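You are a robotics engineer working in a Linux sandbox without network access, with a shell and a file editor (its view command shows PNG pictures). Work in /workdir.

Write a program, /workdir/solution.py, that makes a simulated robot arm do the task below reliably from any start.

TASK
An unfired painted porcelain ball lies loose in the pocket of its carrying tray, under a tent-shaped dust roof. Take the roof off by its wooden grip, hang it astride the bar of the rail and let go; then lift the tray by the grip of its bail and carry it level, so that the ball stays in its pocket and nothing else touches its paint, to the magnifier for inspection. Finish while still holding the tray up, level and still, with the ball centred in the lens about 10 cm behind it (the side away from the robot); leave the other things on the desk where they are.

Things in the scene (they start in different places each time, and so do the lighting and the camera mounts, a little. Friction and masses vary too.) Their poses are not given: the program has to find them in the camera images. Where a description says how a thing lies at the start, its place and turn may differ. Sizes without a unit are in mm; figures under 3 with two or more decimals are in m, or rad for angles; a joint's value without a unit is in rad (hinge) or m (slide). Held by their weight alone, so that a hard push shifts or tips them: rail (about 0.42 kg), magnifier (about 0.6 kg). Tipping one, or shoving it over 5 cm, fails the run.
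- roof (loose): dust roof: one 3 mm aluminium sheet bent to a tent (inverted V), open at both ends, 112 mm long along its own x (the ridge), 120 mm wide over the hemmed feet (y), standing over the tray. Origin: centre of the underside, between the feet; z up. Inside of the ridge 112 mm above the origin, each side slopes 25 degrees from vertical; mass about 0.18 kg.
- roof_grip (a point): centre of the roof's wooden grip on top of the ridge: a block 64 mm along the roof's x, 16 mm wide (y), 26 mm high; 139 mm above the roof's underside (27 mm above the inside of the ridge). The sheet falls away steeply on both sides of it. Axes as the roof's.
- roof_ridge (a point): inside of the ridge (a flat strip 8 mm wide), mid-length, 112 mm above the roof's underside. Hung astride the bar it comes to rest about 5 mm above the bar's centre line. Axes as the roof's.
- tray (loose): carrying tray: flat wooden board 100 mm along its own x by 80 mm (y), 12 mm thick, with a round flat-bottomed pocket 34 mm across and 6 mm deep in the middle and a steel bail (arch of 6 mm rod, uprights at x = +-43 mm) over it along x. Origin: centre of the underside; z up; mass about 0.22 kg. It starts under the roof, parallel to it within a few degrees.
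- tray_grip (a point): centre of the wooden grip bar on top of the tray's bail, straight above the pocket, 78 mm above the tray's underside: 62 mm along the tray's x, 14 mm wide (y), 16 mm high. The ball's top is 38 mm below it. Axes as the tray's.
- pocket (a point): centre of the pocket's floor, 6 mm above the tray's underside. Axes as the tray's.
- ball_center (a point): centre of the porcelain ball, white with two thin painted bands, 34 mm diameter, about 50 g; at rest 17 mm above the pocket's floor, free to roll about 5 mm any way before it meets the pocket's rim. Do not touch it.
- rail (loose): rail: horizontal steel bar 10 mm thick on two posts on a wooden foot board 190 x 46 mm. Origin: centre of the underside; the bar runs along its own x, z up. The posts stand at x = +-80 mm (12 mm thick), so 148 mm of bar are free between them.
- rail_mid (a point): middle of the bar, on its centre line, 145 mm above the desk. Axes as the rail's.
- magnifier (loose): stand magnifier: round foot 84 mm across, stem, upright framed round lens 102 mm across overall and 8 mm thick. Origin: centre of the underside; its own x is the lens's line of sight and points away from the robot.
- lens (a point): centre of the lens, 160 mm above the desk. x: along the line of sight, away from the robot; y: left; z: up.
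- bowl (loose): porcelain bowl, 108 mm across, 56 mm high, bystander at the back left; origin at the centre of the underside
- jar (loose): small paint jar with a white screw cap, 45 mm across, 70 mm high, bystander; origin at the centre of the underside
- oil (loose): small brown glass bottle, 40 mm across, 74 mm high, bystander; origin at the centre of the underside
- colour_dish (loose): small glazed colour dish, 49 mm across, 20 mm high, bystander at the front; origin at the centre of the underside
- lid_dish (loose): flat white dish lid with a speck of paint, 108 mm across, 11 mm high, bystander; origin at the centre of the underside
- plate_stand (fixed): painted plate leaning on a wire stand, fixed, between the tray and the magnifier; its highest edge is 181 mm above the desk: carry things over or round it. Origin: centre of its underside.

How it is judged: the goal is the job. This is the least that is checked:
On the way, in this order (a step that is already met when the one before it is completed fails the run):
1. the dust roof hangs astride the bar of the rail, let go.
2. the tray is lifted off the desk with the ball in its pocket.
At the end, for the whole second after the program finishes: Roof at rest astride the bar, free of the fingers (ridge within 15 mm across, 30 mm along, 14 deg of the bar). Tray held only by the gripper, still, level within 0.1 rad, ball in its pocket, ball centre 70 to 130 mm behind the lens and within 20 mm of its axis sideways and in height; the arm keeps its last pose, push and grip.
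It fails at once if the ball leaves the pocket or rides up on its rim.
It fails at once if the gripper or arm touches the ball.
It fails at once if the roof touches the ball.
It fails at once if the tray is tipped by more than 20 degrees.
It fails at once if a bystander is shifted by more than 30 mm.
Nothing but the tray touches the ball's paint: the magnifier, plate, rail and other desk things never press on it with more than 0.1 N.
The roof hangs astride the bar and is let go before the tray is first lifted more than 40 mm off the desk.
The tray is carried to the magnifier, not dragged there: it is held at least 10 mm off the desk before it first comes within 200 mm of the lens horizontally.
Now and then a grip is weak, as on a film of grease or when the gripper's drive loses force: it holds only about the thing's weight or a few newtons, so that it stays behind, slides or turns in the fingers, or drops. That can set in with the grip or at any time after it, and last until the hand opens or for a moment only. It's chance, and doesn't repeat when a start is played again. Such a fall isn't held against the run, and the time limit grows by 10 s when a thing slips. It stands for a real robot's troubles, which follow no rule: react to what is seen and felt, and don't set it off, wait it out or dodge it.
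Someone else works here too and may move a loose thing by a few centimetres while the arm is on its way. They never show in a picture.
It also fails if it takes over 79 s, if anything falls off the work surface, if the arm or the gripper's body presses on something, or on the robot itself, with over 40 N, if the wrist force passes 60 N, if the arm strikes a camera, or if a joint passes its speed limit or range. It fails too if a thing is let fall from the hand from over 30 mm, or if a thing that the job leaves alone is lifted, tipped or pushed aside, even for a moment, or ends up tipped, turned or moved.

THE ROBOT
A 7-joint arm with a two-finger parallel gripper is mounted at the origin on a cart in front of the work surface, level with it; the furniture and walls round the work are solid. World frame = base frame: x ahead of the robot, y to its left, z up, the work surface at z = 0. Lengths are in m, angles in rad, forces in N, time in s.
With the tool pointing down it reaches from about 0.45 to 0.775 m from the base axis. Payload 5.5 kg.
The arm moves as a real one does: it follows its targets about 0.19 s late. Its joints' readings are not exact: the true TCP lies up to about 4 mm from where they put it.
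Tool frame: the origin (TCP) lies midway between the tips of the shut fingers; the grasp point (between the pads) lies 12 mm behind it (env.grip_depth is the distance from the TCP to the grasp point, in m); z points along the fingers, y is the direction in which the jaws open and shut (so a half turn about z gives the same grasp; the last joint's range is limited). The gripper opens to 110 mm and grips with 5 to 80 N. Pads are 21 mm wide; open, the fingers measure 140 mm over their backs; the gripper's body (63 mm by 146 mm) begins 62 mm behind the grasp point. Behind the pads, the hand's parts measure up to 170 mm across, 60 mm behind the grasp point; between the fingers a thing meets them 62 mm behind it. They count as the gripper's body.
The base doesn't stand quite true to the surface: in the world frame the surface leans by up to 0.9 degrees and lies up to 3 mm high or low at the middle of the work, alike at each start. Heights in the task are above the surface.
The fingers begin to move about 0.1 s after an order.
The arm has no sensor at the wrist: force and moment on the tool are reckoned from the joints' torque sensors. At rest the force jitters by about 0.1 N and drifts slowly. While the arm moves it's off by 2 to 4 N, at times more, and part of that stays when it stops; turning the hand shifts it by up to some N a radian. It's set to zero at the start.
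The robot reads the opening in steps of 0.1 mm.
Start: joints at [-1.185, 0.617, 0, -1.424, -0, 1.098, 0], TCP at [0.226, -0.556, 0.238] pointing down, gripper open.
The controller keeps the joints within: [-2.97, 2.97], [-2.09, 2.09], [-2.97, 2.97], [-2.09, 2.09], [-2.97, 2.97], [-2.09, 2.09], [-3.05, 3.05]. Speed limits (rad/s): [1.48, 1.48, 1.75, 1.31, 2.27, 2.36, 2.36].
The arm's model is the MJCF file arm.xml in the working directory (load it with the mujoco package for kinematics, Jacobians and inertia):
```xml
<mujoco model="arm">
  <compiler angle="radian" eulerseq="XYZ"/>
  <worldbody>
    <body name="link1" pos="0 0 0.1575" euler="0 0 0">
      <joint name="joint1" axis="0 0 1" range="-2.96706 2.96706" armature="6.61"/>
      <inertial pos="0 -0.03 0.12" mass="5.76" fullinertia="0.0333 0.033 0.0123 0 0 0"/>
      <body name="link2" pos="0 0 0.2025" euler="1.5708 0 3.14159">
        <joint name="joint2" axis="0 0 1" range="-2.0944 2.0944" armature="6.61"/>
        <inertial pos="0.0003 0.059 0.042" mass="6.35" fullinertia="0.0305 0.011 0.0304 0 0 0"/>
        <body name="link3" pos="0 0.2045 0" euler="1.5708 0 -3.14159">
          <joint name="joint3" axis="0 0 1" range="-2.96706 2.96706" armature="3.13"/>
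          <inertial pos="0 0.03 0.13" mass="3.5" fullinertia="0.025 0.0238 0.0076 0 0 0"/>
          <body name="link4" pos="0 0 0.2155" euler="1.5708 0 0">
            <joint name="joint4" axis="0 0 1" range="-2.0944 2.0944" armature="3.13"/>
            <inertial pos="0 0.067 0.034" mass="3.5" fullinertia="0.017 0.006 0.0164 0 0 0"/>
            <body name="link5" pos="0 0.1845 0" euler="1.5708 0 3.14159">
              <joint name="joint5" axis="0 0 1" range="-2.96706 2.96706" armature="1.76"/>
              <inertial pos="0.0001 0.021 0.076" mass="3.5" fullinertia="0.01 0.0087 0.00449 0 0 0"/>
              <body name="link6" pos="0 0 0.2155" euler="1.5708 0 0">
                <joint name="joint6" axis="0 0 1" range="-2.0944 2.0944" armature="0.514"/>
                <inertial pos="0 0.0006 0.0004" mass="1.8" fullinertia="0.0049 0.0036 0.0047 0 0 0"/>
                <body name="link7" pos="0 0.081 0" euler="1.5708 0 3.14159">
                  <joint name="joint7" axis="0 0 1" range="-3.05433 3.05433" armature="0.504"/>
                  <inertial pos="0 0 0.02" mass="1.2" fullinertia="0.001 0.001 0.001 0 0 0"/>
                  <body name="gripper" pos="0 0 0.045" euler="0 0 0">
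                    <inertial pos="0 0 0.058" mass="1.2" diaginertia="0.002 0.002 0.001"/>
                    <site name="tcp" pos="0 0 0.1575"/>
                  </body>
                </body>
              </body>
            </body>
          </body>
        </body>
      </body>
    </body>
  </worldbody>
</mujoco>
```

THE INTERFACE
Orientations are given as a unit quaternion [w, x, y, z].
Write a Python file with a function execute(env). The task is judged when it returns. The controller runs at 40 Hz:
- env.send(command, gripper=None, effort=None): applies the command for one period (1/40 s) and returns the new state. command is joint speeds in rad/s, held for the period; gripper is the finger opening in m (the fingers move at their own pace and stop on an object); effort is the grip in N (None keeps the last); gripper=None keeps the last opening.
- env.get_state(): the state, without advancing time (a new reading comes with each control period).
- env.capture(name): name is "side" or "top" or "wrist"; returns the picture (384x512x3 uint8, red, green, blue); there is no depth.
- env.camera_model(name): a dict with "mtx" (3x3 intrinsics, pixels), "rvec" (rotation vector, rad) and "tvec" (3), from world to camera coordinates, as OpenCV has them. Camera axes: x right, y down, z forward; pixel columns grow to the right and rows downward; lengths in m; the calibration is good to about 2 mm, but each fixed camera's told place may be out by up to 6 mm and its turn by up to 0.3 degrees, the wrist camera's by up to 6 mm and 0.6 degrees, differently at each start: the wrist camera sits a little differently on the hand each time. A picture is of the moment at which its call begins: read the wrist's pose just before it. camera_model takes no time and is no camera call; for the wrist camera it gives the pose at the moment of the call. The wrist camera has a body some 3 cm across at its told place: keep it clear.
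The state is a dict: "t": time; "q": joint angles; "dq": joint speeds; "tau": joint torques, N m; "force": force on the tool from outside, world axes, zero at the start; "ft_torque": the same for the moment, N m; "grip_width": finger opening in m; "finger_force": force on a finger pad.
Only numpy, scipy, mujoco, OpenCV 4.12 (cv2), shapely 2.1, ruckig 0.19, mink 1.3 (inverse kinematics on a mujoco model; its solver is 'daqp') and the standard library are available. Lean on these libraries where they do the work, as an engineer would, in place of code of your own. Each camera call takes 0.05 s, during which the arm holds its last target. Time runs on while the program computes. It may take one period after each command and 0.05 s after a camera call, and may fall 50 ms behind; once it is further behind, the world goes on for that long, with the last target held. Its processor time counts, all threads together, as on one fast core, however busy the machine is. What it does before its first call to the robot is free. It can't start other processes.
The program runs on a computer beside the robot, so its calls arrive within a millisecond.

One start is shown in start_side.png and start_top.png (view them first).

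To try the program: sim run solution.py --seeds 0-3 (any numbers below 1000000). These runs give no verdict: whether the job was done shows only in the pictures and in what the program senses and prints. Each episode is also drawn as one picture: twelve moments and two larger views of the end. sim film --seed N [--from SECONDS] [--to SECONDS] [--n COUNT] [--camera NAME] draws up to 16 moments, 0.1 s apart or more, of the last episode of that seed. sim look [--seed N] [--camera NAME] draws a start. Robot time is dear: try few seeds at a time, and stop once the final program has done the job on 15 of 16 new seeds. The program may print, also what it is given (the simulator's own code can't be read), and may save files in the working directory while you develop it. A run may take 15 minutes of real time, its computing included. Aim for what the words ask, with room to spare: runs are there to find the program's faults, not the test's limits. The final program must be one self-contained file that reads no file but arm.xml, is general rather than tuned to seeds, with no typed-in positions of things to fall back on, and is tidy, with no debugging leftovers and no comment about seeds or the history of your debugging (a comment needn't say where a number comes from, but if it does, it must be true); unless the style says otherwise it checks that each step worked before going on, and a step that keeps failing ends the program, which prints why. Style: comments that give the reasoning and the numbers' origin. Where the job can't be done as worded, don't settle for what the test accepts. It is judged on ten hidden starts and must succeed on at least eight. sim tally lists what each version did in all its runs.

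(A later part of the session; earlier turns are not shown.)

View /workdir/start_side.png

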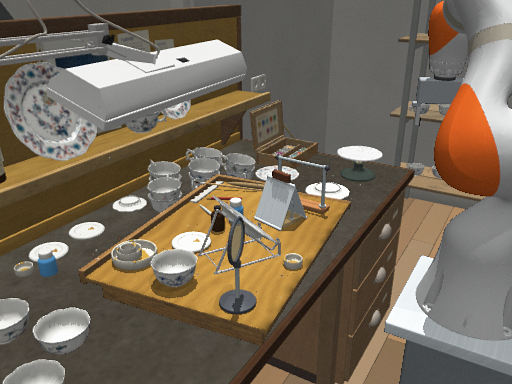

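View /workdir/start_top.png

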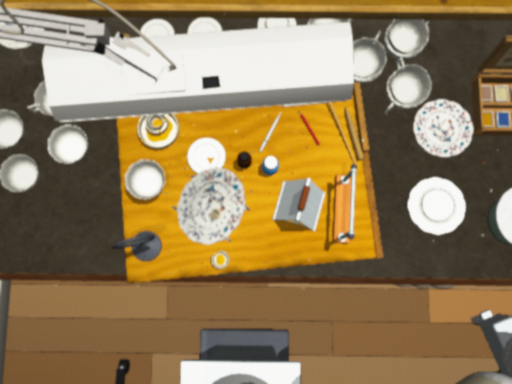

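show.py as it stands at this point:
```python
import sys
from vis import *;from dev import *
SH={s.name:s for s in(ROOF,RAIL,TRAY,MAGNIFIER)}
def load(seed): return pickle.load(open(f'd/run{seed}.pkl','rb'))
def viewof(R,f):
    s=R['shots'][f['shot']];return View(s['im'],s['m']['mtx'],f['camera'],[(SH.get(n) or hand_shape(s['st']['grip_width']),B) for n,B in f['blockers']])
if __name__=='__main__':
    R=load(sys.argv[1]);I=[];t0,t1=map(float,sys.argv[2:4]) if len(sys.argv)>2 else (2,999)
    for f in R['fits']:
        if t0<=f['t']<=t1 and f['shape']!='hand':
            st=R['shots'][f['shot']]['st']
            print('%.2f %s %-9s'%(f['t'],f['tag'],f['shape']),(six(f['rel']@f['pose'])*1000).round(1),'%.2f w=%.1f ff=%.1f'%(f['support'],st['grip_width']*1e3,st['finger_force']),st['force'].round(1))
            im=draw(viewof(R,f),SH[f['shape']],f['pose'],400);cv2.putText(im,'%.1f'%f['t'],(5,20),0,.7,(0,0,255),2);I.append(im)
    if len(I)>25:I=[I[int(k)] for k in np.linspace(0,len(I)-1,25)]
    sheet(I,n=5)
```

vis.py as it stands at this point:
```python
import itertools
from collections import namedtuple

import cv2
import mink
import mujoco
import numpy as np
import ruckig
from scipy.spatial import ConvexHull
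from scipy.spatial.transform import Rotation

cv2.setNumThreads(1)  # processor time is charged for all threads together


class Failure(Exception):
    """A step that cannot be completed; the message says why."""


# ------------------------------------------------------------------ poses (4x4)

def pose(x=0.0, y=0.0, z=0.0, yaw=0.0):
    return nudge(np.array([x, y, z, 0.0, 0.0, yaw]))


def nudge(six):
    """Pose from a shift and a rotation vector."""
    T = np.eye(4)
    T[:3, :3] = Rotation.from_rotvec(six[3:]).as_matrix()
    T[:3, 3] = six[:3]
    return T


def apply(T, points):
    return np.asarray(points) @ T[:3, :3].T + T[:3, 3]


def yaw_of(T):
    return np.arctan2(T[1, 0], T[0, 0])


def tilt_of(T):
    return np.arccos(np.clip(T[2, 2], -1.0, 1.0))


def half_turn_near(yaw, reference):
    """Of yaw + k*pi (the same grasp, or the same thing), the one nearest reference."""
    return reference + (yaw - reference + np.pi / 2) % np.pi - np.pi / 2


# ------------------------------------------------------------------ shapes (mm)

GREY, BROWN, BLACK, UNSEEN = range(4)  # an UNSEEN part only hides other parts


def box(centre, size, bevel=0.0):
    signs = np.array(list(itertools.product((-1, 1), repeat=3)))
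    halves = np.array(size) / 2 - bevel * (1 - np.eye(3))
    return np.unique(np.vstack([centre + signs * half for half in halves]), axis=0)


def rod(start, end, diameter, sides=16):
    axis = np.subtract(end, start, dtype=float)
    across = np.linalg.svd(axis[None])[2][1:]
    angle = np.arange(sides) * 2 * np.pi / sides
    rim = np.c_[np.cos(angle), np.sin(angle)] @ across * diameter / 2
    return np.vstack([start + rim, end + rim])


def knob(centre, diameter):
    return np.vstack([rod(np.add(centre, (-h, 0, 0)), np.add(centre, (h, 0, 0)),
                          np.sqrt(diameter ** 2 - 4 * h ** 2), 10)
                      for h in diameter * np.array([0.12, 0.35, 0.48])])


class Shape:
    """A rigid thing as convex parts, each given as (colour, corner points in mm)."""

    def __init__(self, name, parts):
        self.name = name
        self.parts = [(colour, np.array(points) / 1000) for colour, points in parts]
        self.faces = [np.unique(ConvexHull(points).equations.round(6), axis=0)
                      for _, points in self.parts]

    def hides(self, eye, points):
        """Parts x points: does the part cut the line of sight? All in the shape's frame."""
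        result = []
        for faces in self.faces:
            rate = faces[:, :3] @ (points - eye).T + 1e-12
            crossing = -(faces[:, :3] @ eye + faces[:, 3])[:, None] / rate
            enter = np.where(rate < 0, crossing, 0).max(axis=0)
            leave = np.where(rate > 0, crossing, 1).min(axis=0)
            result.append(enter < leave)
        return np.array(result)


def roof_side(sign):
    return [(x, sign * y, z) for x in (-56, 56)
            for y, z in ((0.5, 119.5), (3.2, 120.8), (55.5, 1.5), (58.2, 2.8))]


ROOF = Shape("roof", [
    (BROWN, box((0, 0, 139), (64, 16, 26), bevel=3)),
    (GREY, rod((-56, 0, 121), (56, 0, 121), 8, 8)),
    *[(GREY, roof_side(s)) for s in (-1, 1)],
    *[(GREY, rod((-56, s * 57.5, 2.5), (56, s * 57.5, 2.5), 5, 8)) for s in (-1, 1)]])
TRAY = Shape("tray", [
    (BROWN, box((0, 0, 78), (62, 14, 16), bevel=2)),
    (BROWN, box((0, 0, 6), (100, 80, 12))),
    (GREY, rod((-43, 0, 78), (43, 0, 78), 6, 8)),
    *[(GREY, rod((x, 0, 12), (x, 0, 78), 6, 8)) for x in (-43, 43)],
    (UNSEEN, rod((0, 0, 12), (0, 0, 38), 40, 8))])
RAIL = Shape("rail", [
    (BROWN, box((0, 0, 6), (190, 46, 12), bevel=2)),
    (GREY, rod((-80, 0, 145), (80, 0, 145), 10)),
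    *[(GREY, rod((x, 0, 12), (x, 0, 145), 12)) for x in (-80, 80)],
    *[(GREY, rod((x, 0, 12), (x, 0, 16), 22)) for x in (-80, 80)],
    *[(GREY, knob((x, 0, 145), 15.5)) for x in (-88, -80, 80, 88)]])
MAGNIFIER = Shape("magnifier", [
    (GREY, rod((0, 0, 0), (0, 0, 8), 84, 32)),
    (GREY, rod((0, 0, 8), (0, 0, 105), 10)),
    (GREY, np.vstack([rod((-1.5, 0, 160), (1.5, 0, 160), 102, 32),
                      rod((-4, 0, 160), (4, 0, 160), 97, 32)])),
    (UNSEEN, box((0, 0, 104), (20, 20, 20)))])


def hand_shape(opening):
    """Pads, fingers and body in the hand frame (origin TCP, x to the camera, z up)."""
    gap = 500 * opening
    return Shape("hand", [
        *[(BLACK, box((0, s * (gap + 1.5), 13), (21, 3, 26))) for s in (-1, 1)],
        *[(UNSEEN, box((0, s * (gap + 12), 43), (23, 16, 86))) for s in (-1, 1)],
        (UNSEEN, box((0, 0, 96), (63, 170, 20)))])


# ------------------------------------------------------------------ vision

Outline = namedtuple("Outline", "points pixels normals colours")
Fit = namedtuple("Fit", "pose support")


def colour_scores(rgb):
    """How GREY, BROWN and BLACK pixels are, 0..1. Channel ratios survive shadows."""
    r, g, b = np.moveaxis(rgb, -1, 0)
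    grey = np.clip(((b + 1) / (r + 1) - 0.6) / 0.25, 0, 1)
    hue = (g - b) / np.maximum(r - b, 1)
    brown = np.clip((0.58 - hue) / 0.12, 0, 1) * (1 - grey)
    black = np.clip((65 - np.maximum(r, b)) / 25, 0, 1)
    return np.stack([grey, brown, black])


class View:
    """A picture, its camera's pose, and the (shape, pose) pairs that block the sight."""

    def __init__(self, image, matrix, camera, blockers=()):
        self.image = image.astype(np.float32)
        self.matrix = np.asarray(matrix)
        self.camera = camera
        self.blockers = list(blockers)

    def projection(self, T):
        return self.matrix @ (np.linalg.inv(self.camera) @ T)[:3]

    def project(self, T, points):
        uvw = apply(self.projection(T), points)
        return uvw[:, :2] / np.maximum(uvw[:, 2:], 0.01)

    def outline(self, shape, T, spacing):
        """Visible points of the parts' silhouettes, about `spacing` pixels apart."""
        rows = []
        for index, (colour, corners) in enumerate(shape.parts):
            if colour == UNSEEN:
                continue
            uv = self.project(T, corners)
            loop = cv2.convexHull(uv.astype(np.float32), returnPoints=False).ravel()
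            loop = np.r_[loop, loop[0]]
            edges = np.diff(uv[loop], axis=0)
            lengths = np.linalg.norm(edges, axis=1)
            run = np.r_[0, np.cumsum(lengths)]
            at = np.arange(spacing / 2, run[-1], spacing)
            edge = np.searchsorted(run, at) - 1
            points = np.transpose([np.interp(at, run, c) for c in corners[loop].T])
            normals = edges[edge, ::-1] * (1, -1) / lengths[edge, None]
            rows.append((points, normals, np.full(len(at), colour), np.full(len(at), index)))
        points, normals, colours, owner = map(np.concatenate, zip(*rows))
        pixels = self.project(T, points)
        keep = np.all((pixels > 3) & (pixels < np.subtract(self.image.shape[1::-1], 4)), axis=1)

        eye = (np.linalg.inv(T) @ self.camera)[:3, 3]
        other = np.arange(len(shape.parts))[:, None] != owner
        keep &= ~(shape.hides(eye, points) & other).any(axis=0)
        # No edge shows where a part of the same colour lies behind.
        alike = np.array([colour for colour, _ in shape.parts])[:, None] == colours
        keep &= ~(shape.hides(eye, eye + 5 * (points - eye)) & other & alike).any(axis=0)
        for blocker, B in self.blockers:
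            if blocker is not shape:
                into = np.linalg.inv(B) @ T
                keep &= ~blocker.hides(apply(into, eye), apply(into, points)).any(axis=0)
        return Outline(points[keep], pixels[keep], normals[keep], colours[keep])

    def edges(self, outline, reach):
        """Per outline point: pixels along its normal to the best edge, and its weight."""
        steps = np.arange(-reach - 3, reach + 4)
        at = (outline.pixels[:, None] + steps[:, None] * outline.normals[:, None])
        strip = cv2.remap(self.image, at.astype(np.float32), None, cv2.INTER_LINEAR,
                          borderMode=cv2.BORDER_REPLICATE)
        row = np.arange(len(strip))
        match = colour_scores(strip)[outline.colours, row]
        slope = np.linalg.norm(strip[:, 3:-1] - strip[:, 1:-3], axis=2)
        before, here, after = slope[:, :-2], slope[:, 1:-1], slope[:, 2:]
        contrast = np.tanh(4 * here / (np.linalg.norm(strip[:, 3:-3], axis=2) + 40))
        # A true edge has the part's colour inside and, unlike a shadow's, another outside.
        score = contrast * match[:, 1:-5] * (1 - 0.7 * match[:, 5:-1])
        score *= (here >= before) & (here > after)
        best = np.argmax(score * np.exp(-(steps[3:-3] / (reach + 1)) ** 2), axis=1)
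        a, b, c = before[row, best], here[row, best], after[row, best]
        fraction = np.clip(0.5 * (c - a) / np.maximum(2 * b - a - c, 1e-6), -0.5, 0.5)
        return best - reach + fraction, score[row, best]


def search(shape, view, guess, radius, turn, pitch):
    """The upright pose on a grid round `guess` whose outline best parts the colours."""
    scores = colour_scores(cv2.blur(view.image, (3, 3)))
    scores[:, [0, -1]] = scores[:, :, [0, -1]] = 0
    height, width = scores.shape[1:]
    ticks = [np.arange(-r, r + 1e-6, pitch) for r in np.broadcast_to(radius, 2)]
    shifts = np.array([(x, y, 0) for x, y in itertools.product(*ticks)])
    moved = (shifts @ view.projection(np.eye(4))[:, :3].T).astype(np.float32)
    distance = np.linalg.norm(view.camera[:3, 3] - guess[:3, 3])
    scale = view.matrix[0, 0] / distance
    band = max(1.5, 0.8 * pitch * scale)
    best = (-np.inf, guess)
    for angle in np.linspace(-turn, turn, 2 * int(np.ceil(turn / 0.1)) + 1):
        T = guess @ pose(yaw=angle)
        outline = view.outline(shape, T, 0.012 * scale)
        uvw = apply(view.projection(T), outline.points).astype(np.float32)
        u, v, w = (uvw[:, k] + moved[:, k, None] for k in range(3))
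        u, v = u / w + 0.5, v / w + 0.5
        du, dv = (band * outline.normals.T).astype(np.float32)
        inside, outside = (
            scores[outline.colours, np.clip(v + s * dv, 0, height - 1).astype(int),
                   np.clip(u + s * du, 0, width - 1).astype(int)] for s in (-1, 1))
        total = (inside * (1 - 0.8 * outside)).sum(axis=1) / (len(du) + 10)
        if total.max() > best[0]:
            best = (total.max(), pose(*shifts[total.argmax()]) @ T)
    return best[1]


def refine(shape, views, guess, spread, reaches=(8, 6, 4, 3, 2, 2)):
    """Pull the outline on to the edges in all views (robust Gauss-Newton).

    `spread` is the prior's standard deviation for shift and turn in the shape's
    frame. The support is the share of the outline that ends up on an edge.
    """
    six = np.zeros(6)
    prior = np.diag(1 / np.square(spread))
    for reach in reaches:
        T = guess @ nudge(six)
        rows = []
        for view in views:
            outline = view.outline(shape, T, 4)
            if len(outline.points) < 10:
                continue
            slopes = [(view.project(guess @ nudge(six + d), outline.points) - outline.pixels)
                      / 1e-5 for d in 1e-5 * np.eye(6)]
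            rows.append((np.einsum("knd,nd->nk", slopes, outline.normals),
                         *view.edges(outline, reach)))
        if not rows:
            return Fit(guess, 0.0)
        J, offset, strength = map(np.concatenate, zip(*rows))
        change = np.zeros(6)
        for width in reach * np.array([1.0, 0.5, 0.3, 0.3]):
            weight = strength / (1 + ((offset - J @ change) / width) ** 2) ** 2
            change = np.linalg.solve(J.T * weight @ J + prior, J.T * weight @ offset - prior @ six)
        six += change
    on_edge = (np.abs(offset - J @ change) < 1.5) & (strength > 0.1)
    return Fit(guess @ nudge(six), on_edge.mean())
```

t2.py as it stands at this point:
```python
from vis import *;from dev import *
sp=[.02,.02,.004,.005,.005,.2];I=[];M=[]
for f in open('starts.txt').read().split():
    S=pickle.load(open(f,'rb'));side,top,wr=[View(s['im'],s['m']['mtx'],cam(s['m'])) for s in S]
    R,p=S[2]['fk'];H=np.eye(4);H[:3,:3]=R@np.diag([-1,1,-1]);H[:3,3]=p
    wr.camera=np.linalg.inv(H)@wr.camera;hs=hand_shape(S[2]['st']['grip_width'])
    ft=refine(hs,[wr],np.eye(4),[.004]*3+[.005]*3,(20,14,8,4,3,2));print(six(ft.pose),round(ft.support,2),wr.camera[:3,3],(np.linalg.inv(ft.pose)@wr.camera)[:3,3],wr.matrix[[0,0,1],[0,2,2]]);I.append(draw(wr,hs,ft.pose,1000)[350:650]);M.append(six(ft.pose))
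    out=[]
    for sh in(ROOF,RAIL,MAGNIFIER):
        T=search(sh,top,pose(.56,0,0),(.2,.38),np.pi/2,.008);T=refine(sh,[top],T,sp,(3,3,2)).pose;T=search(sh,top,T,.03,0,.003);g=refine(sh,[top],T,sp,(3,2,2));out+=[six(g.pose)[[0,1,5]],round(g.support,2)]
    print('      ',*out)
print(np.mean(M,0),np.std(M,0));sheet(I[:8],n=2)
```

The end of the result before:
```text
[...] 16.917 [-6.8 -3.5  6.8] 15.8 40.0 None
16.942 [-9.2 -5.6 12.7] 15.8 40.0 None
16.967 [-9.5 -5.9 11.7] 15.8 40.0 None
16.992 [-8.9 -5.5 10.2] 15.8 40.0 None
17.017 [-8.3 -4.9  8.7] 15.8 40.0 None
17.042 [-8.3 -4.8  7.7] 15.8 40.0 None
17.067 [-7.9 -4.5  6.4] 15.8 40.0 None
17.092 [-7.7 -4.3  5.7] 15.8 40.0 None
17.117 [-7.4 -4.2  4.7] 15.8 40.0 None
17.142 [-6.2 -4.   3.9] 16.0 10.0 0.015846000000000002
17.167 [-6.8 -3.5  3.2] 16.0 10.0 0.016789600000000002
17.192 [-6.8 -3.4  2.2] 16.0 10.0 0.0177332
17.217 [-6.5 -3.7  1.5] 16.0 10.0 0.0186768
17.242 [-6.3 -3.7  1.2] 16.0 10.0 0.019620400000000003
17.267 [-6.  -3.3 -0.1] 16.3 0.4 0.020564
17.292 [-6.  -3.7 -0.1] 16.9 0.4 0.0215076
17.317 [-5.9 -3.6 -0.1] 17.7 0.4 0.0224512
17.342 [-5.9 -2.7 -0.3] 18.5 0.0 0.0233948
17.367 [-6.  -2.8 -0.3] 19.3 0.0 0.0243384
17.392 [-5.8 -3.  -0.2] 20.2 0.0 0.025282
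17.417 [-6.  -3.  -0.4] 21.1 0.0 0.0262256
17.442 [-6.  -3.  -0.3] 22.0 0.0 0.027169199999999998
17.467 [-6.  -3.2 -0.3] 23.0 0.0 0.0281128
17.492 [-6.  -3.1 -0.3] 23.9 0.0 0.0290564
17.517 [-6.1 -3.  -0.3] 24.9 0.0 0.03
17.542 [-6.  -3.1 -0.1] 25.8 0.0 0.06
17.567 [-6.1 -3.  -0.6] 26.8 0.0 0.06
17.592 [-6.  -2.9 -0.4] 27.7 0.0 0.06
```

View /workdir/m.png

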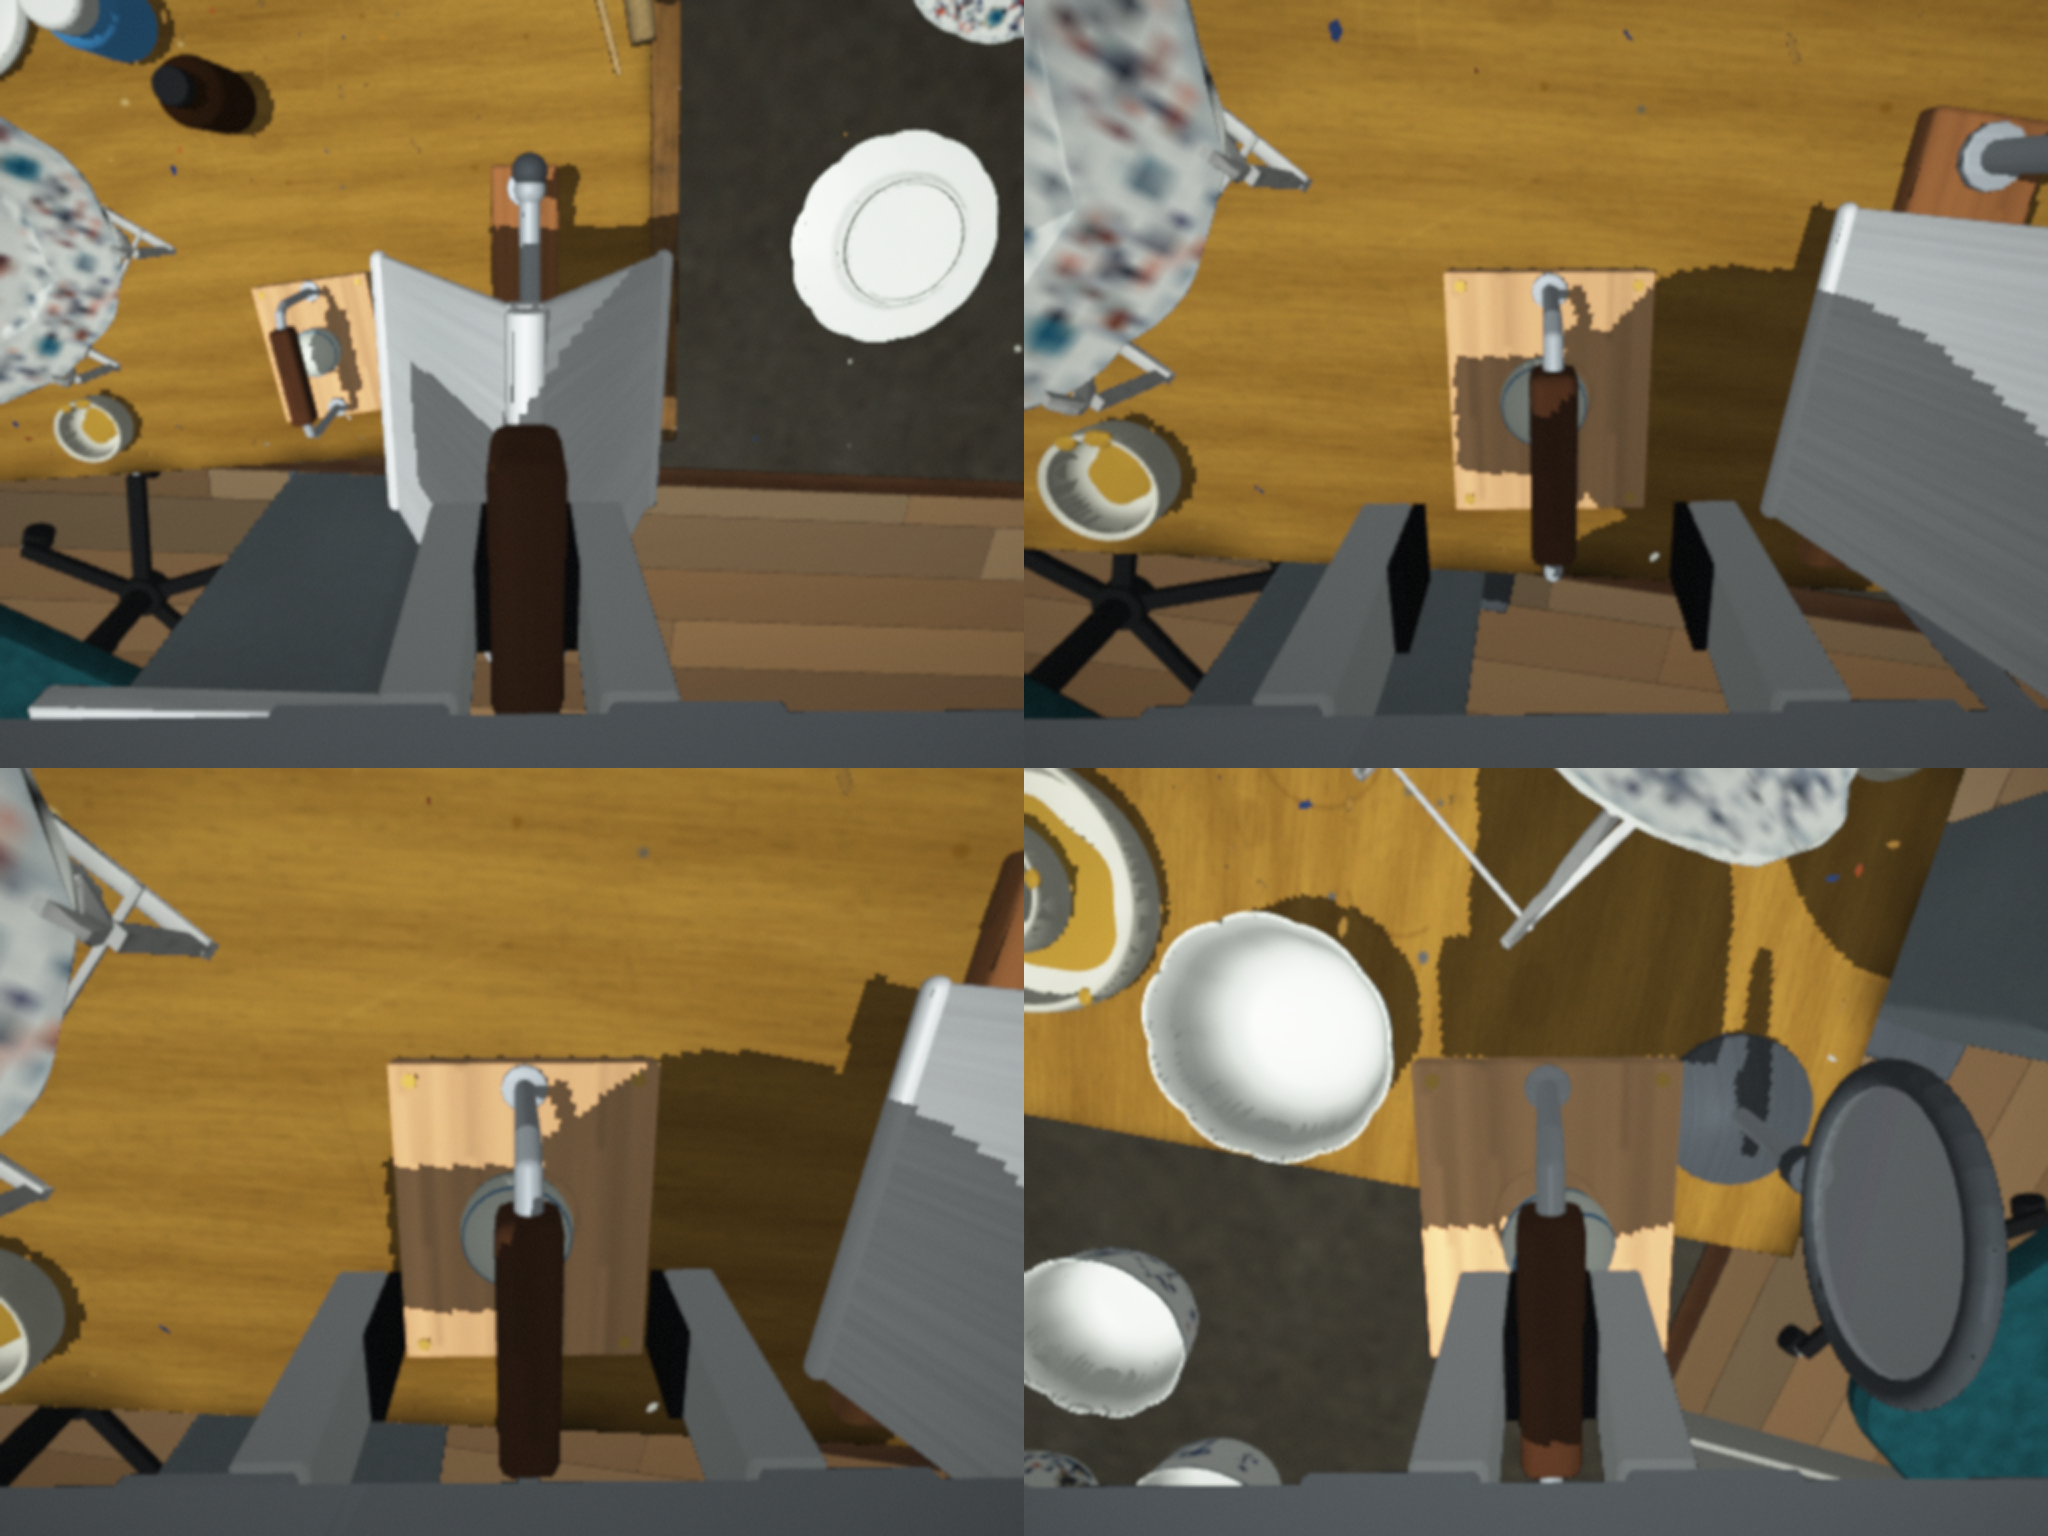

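```bash
cd /workdir; python - <<'E'
s=open('vis.py').read()
s=s.replace("GREY, BROWN, BLACK, UNSEEN = range(4)","GREY, BROWN, PALE, BLACK, UNSEEN = range(5)")
a=s.index('def colour_scores');b=s.index('class View')
s=s[:a]+'''def ramp(value, low, high):
    return np.clip((value - low) / (high - low), 0, 1)


def colour_scores(rgb):
    """How GREY, BROWN, PALE and BLACK pixels are, each 0..1.

    Channel ratios survive the hard shadows. Measured in the pictures, blue/red is
    0.3 on the yellow work board, 0.55 on the tray and 1 on metal; the hue below is
    0.65 on the work board and 0.3 to 0.4 on the grips and the rail's foot.
    """
    r, g, b = np.moveaxis(rgb, -1, 0)
    blue = (b + 1) / (r + 1)
    hue = (g - b) / np.maximum(r - b, 1)
    grey = ramp(blue, 0.62, 0.85)
    brown = ramp(hue, 0.58, 0.45) * (1 - grey)
    pale = ramp(blue, 0.36, 0.48) * ramp(r, 40, 60) * (1 - grey)
    black = ramp(np.maximum(r, b), 65, 40)
    return np.stack([grey, brown, pale, black])


'''+s[b:]
a=s.index('TRAY = ');b=s.index('RAIL = ')
s=s[:a]+'''TRAY = Shape("tray", [
    (BROWN, box((0, 0, 78), (62, 14, 16), bevel=3)),
    (PALE, box((0, 0, 6), (100, 80, 12), bevel=1)),
    *[(GREY, rod((s * 31, 0, 78), (s * 38, 0, 78), 6, 8)) for s in (-1, 1)],
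    *[(GREY, rod((s * 43, 0, 14), (s * 43, 0, 72), 6, 8)) for s in (-1, 1)],
    *[(GREY, rod((s * 43, 0, 12), (s * 43, 0, 14), 13)) for s in (-1, 1)]])
BALL = Shape("ball", [(GREY, knob((0, 0, 0), 35))])
'''+s[b:]
open('vis.py','w').write(s)
E
cat > t4.py <<'E'
from show import *
R=load(0);I=[];sp=(0.02, 0.02, 0.004, 0.007, 0.007, 0.2)
for f in R['fits']:
    if f['shape']=='tray':
        v=viewof(R,f);g=refine(TRAY,[v],f['pose'],sp if f['tag']=='find' else (0.01, 0.002, 0.01, 0.02, 0.2, 0.02),(4,3,2,2))
        v.blockers.append((TRAY,g.pose));b=refine(BALL,[v],g.pose@pose(z=.023),(.005,.005,.0005,1e-4,1e-4,1e-4))
        print(round(f['t'],1),(six(f['rel']@g.pose)*1e3).round(1),round(g.support,2),(np.linalg.inv(g.pose)@b.pose)[:3,3]*1e3,b.support)
        if len(I)<4:I.append(draw(v,TRAY,g.pose))
I.append(draw(v,BALL,b.pose))
S,L=pickle.load(open('d/p1.pkl','rb'))
V={(s['tag'],s['name']):View(s['im'],s['m']['mtx'],cam(s['m'])@(nudge(np.array([-0.0048,-0.0035,-0.0005,0.0011,0.0109,0.0067])) if s['name']=='wrist' else np.eye(4))) for s in S}
from scipy.optimize import least_squares
pts={('start','top'):[(175,208),(183,181),(200,168),(222,165),(240,178),(244,203),(232,232),(206,243),(184,232)],('start','side'):[(206,197),(272,252)],('mag','wrist'):[(178,279),(200,274),(260,292),(310,345),(220,320)],('mag3','wrist'):[(200,10),(250,45),(330,64),(372,35)],('roof','wrist'):[(160,95),(150,40),(100,170),(30,186)]}
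def disc(x):
    a=np.linspace(0,2*np.pi,90);return x[:3]+Rotation.from_euler('ZY',x[3:5]).apply(np.c_[np.cos(a),np.sin(a),0*a]*x[5])
def res(x): return np.array([cv2.pointPolygonTest(V[k].project(np.eye(4),disc(x)).astype(np.float32),p,True) for k in pts for p in pts[k]])
r=least_squares(res,[.56,.09,.12,-2,.7,.09],diff_step=1e-3,loss='soft_l1');print(r.x,r.fun.round(1));D=disc(r.x);print(D[D[:,1]>.11][::3])
PL=Shape('p',[(GREY,np.vstack([D,D+[0,0,.001]])*1000)])
I+=[draw(V[k],PL,np.eye(4)) for k in [('mag','wrist'),('mag2','wrist'),('start','side')]]
for f in open('starts.txt').read().split()[1:12:3]:
    s=pickle.load(open(f,'rb'))[1];I.append(draw(View(s['im'],s['m']['mtx'],cam(s['m'])),PL,np.eye(4)))
sheet(I)
E
python t4.py
```

View /workdir/m.png

```text
20.3 [ 490.4 -122.4   -4.5   13.8    7.   185.5] 0.95 [ 2.1314  2.4623 22.9958] 0.9285714285714286
21.7 [ 491.6 -123.6   -3.2   12.1    7.7  184.8] 0.95 [ 2.4551  2.314  22.976 ] 0.75
23.1 [ 492.6 -124.    -2.5   12.8    6.9  185.3] 0.94 [ 1.7446  2.4271 22.9556] 0.8823529411764706
24.9 [  2.5   0.8 -59.4  13.3   3.2   0. ] 0.91 [ 1.6582  2.1414 22.9716] 0.84375
25.8 [  1.9   0.6 -59.5  10.1  10.3   0.9] 0.77 [ 2.1603  2.2024 22.9635] 0.8181818181818182
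28.1 [  2.4   0.7 -59.5  11.3   5.9   0.2] 0.84 [ 1.7519  3.4641 22.9762] 0.896551724137931
31.3 [  2.3   0.6 -59.7  11.    5.4   1. ] 0.9 [-3.7674  0.4592 22.9827] 0.9583333333333334
33.0 [  2.4   0.5 -59.6  10.8   5.5   0.9] 0.91 [-2.9414 -2.6573 23.0129] 0.8
33.7 [  2.4   0.5 -59.6  11.    5.7   1.2] 0.91 [-2.9463 -2.659  23.0158] 0.84
[ 0.5602  0.0789  0.094  -1.8759  0.7092  0.1046] [  1.    1.4   2.6  -0.8  -3.8  -1.9  -0.5   1.8   1.8  -4.6 -15.8  -0.4  -1.4   1.3   0.9  -1.7  -3.7  -0.1   0.3  -0.3  -0.5   2.6   2.1  -0.3]
[[0.6452 0.1136 0.1442]
 [0.6312 0.1284 0.1528]
 [0.614  0.1411 0.1587]
 [0.5945 0.1509 0.1617]
 [0.5734 0.1576 0.1617]
 [0.5517 0.1607 0.1587]
 [0.5304 0.1602 0.1528]
 [0.5104 0.156  0.1442]
 [0.4927 0.1484 0.1334]
 [0.4779 0.1377 0.1209]
 [0.4669 0.1244 0.1071]]
```

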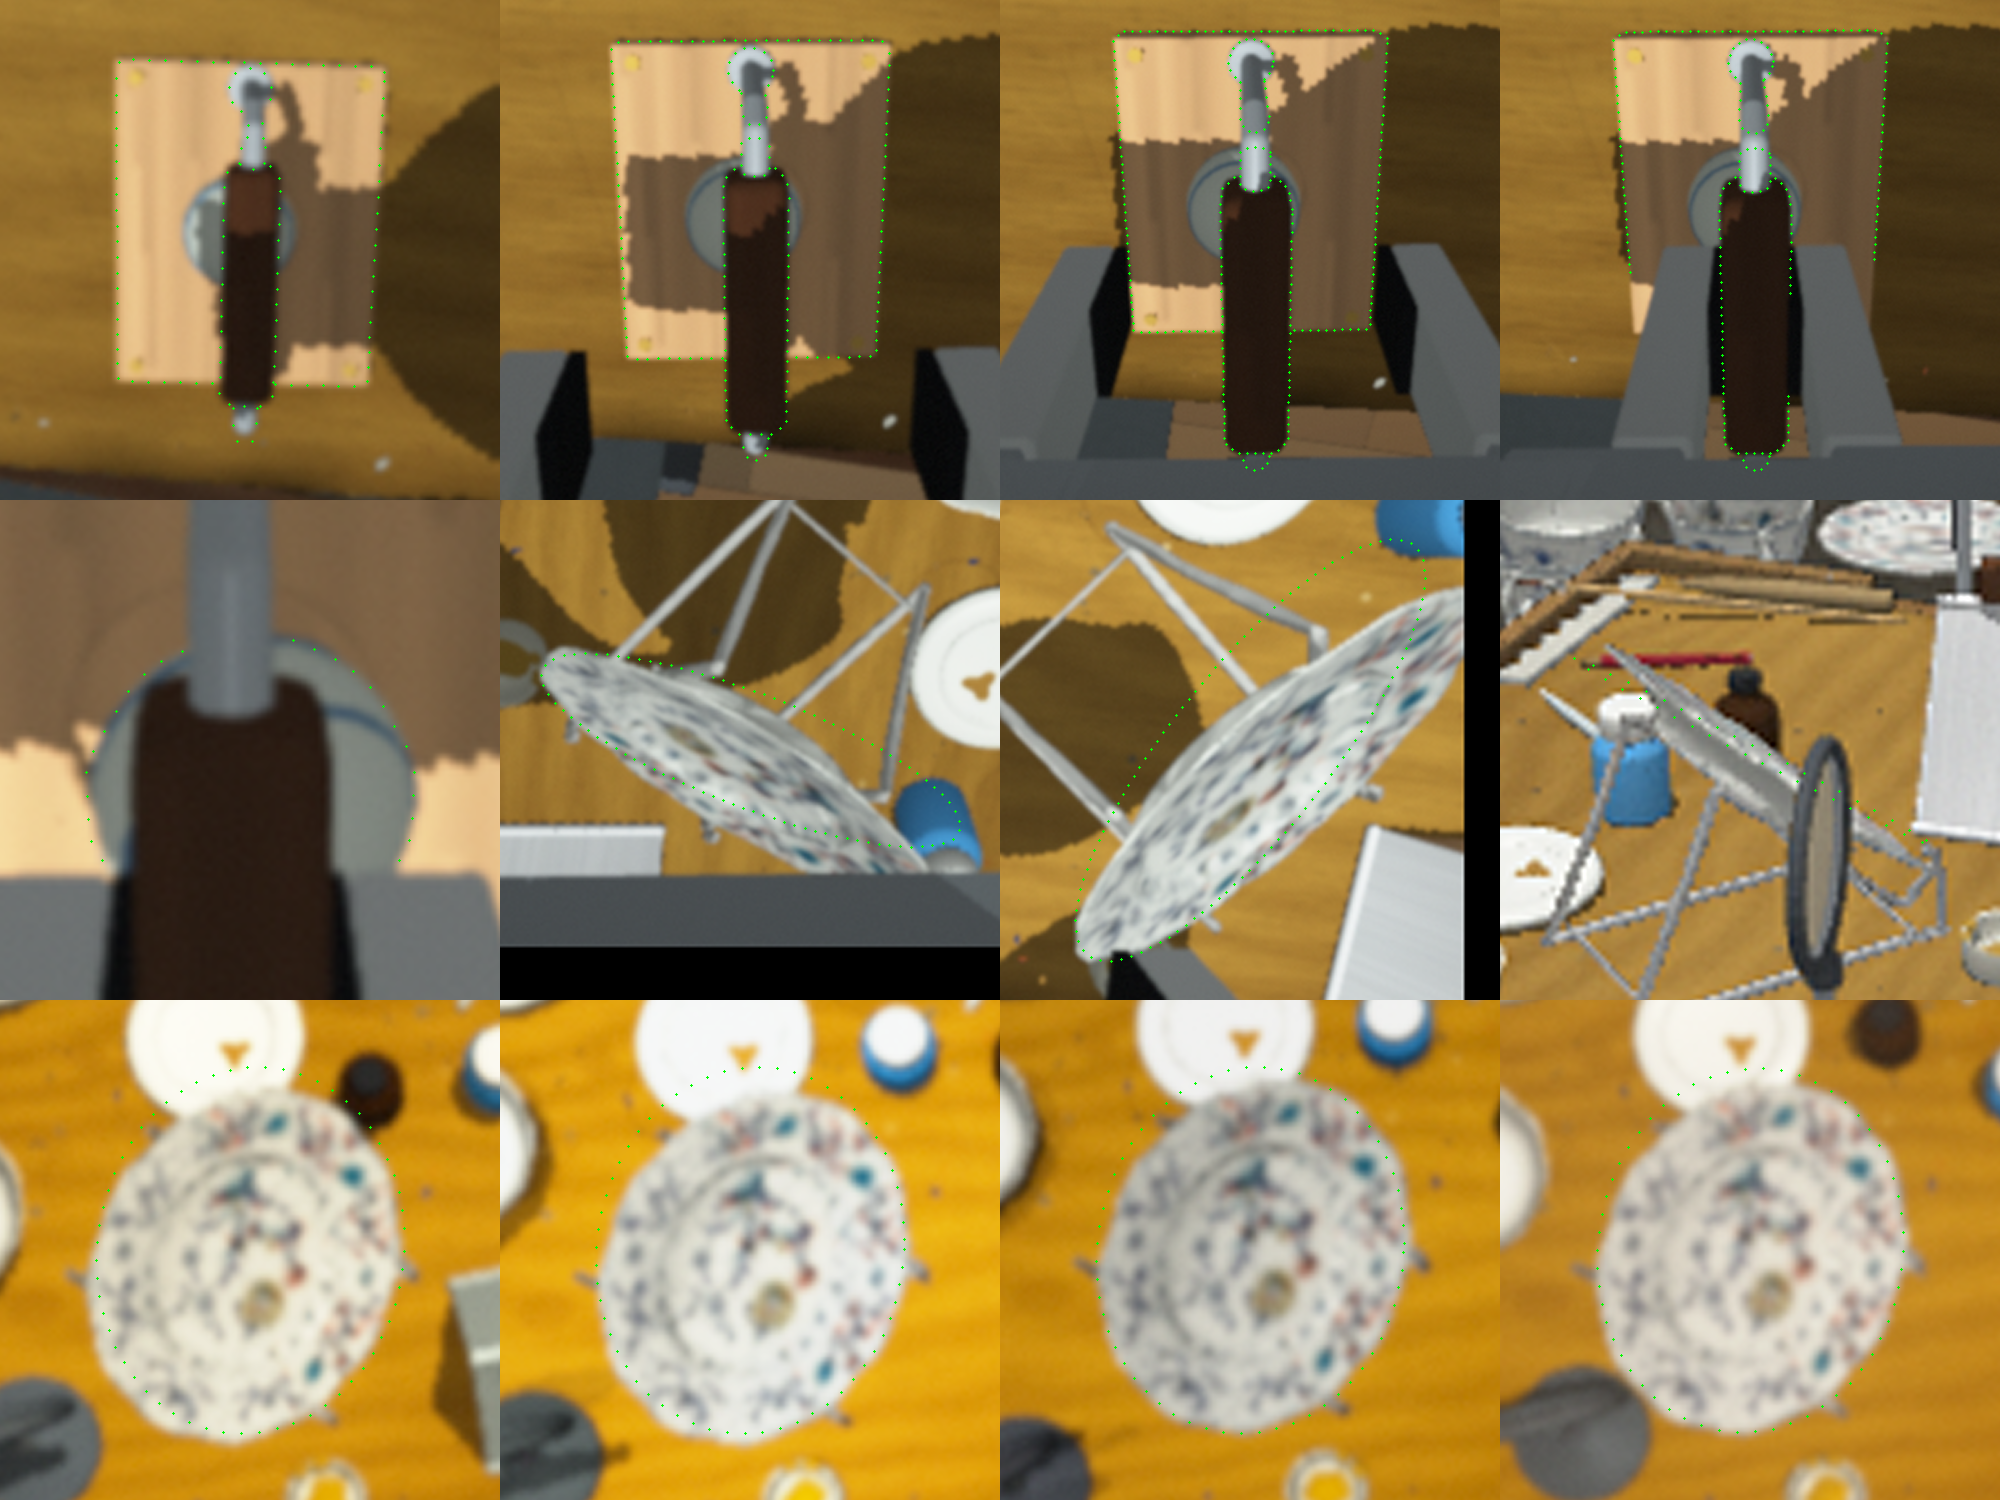

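```bash
cd /workdir; cat > t5.py <<'E'
from show import *
S,L=pickle.load(open('d/p1.pkl','rb'))
def Hh(s):
    R,p=s['fk'];H=np.eye(4);H[:3,:3]=R@np.diag([-1,1,-1]);H[:3,3]=p;return H
V={(s['tag'],s['name']):View(s['im'],s['m']['mtx'],cam(s['m'])@(nudge(np.array([-0.0048,-0.0035,-0.0005,0.0011,0.0109,0.0067])) if s['name']=='wrist' else np.eye(4)),[(hand_shape(.11),Hh(s))]) for s in S}
ks=[(t,'wrist') for t in('mag','mag2','mag3','roof','roof+','roof-','up','roofn')]
best=(0,)
for d in(190,195,200,205,210):
  for dd,dep in((120,14),(120,20)):
    PL=Shape('p',[(GREY,np.vstack([rod((0,0,-2),(0,0,0),d,32),rod((0,0,-dep),(0,0,-2),dd,16)]))])
    T=pose(.55,.07,.1,-2.4)@nudge(np.array([0,0,0,0,.75,0]))
    for _ in range(2): f=refine(PL,[V[k] for k in ks],T,(.05,.05,.05,.3,.3,1e-4),(25,20,15,10,6,4,3));T=f.pose
    D=apply(T,PL.parts[0][1]);n=T[:3,2];print(d,dep,T[:3,3],np.arctan2(n[1],n[0]),np.degrees(tilt_of(T)),f.support,D.max(0))
    if f.support>best[0]:best=(f.support,PL,T)
_,PL,T=best;D=apply(T,PL.parts[0][1])[32:64];print(D[D[:,1]>.1])
sheet([draw(V[k],PL,T) for k in ks[:6]+[('start','top'),('start','side')]])
E
python t5.py
```

View /workdir/m.png

```text
190 14 [0.5544 0.0691 0.0964] -2.0805354499860234 39.58822272504374 0.4767025089605735 [0.6452 0.1488 0.1569]
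190 20 [0.5528 0.0681 0.0975] -2.091207446984223 41.06999486904663 0.5181159420289855 [0.6432 0.1469 0.1598]
195 14 [0.5531 0.0709 0.0985] -2.0701737431765186 40.201909484786874 0.5658362989323843 [0.6463 0.1521 0.1613]
195 20 [0.5519 0.0701 0.0995] -2.0830767143772873 41.436038454813485 0.5698924731182796 [0.6447 0.1505 0.164 ]
200 14 [0.5516 0.0722 0.102 ] -2.0879762634403374 41.84292343708149 0.6821428571428572 [0.6465 0.1544 0.1686]
200 20 [0.5515 0.0721 0.102 ] -2.088322155887623 41.93231830770997 0.7267857142857143 [0.6465 0.1543 0.1688]
205 14 [0.5518 0.0729 0.1047] -2.0894827965315246 43.207705236986605 0.8269230769230769 [0.6489 0.1562 0.1749]
205 20 [0.5518 0.073  0.1047] -2.0883025294311848 43.20563980745576 0.8257839721254355 [0.6489 0.1562 0.1748]
210 14 [0.5523 0.0744 0.1076] -2.096568818644463 44.02352919214573 0.6346483704974271 [0.6514 0.1593 0.1805]
210 20 [0.5523 0.0744 0.1076] -2.0954002351998513 44.099451368023814 0.5993150684931506 [0.6514 0.1591 0.1807]
[[0.6222 0.1112 0.1687]
 [0.608  0.1247 0.1731]
 [0.5916 0.1362 0.1749]
 [0.5737 0.1453 0.174 ]
 [0.555  0.1516 0.1704]
 [0.5361 0.1549 0.1643]
 [0.5179 0.155  0.1559]
 [0.5009 0.152  0.1455]
 [0.4859 0.1459 0.1336]
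 [0.4735 0.1371 0.1206]
 [0.464  0.1258 0.1069]
 [0.4579 0.1124 0.0932]]
```

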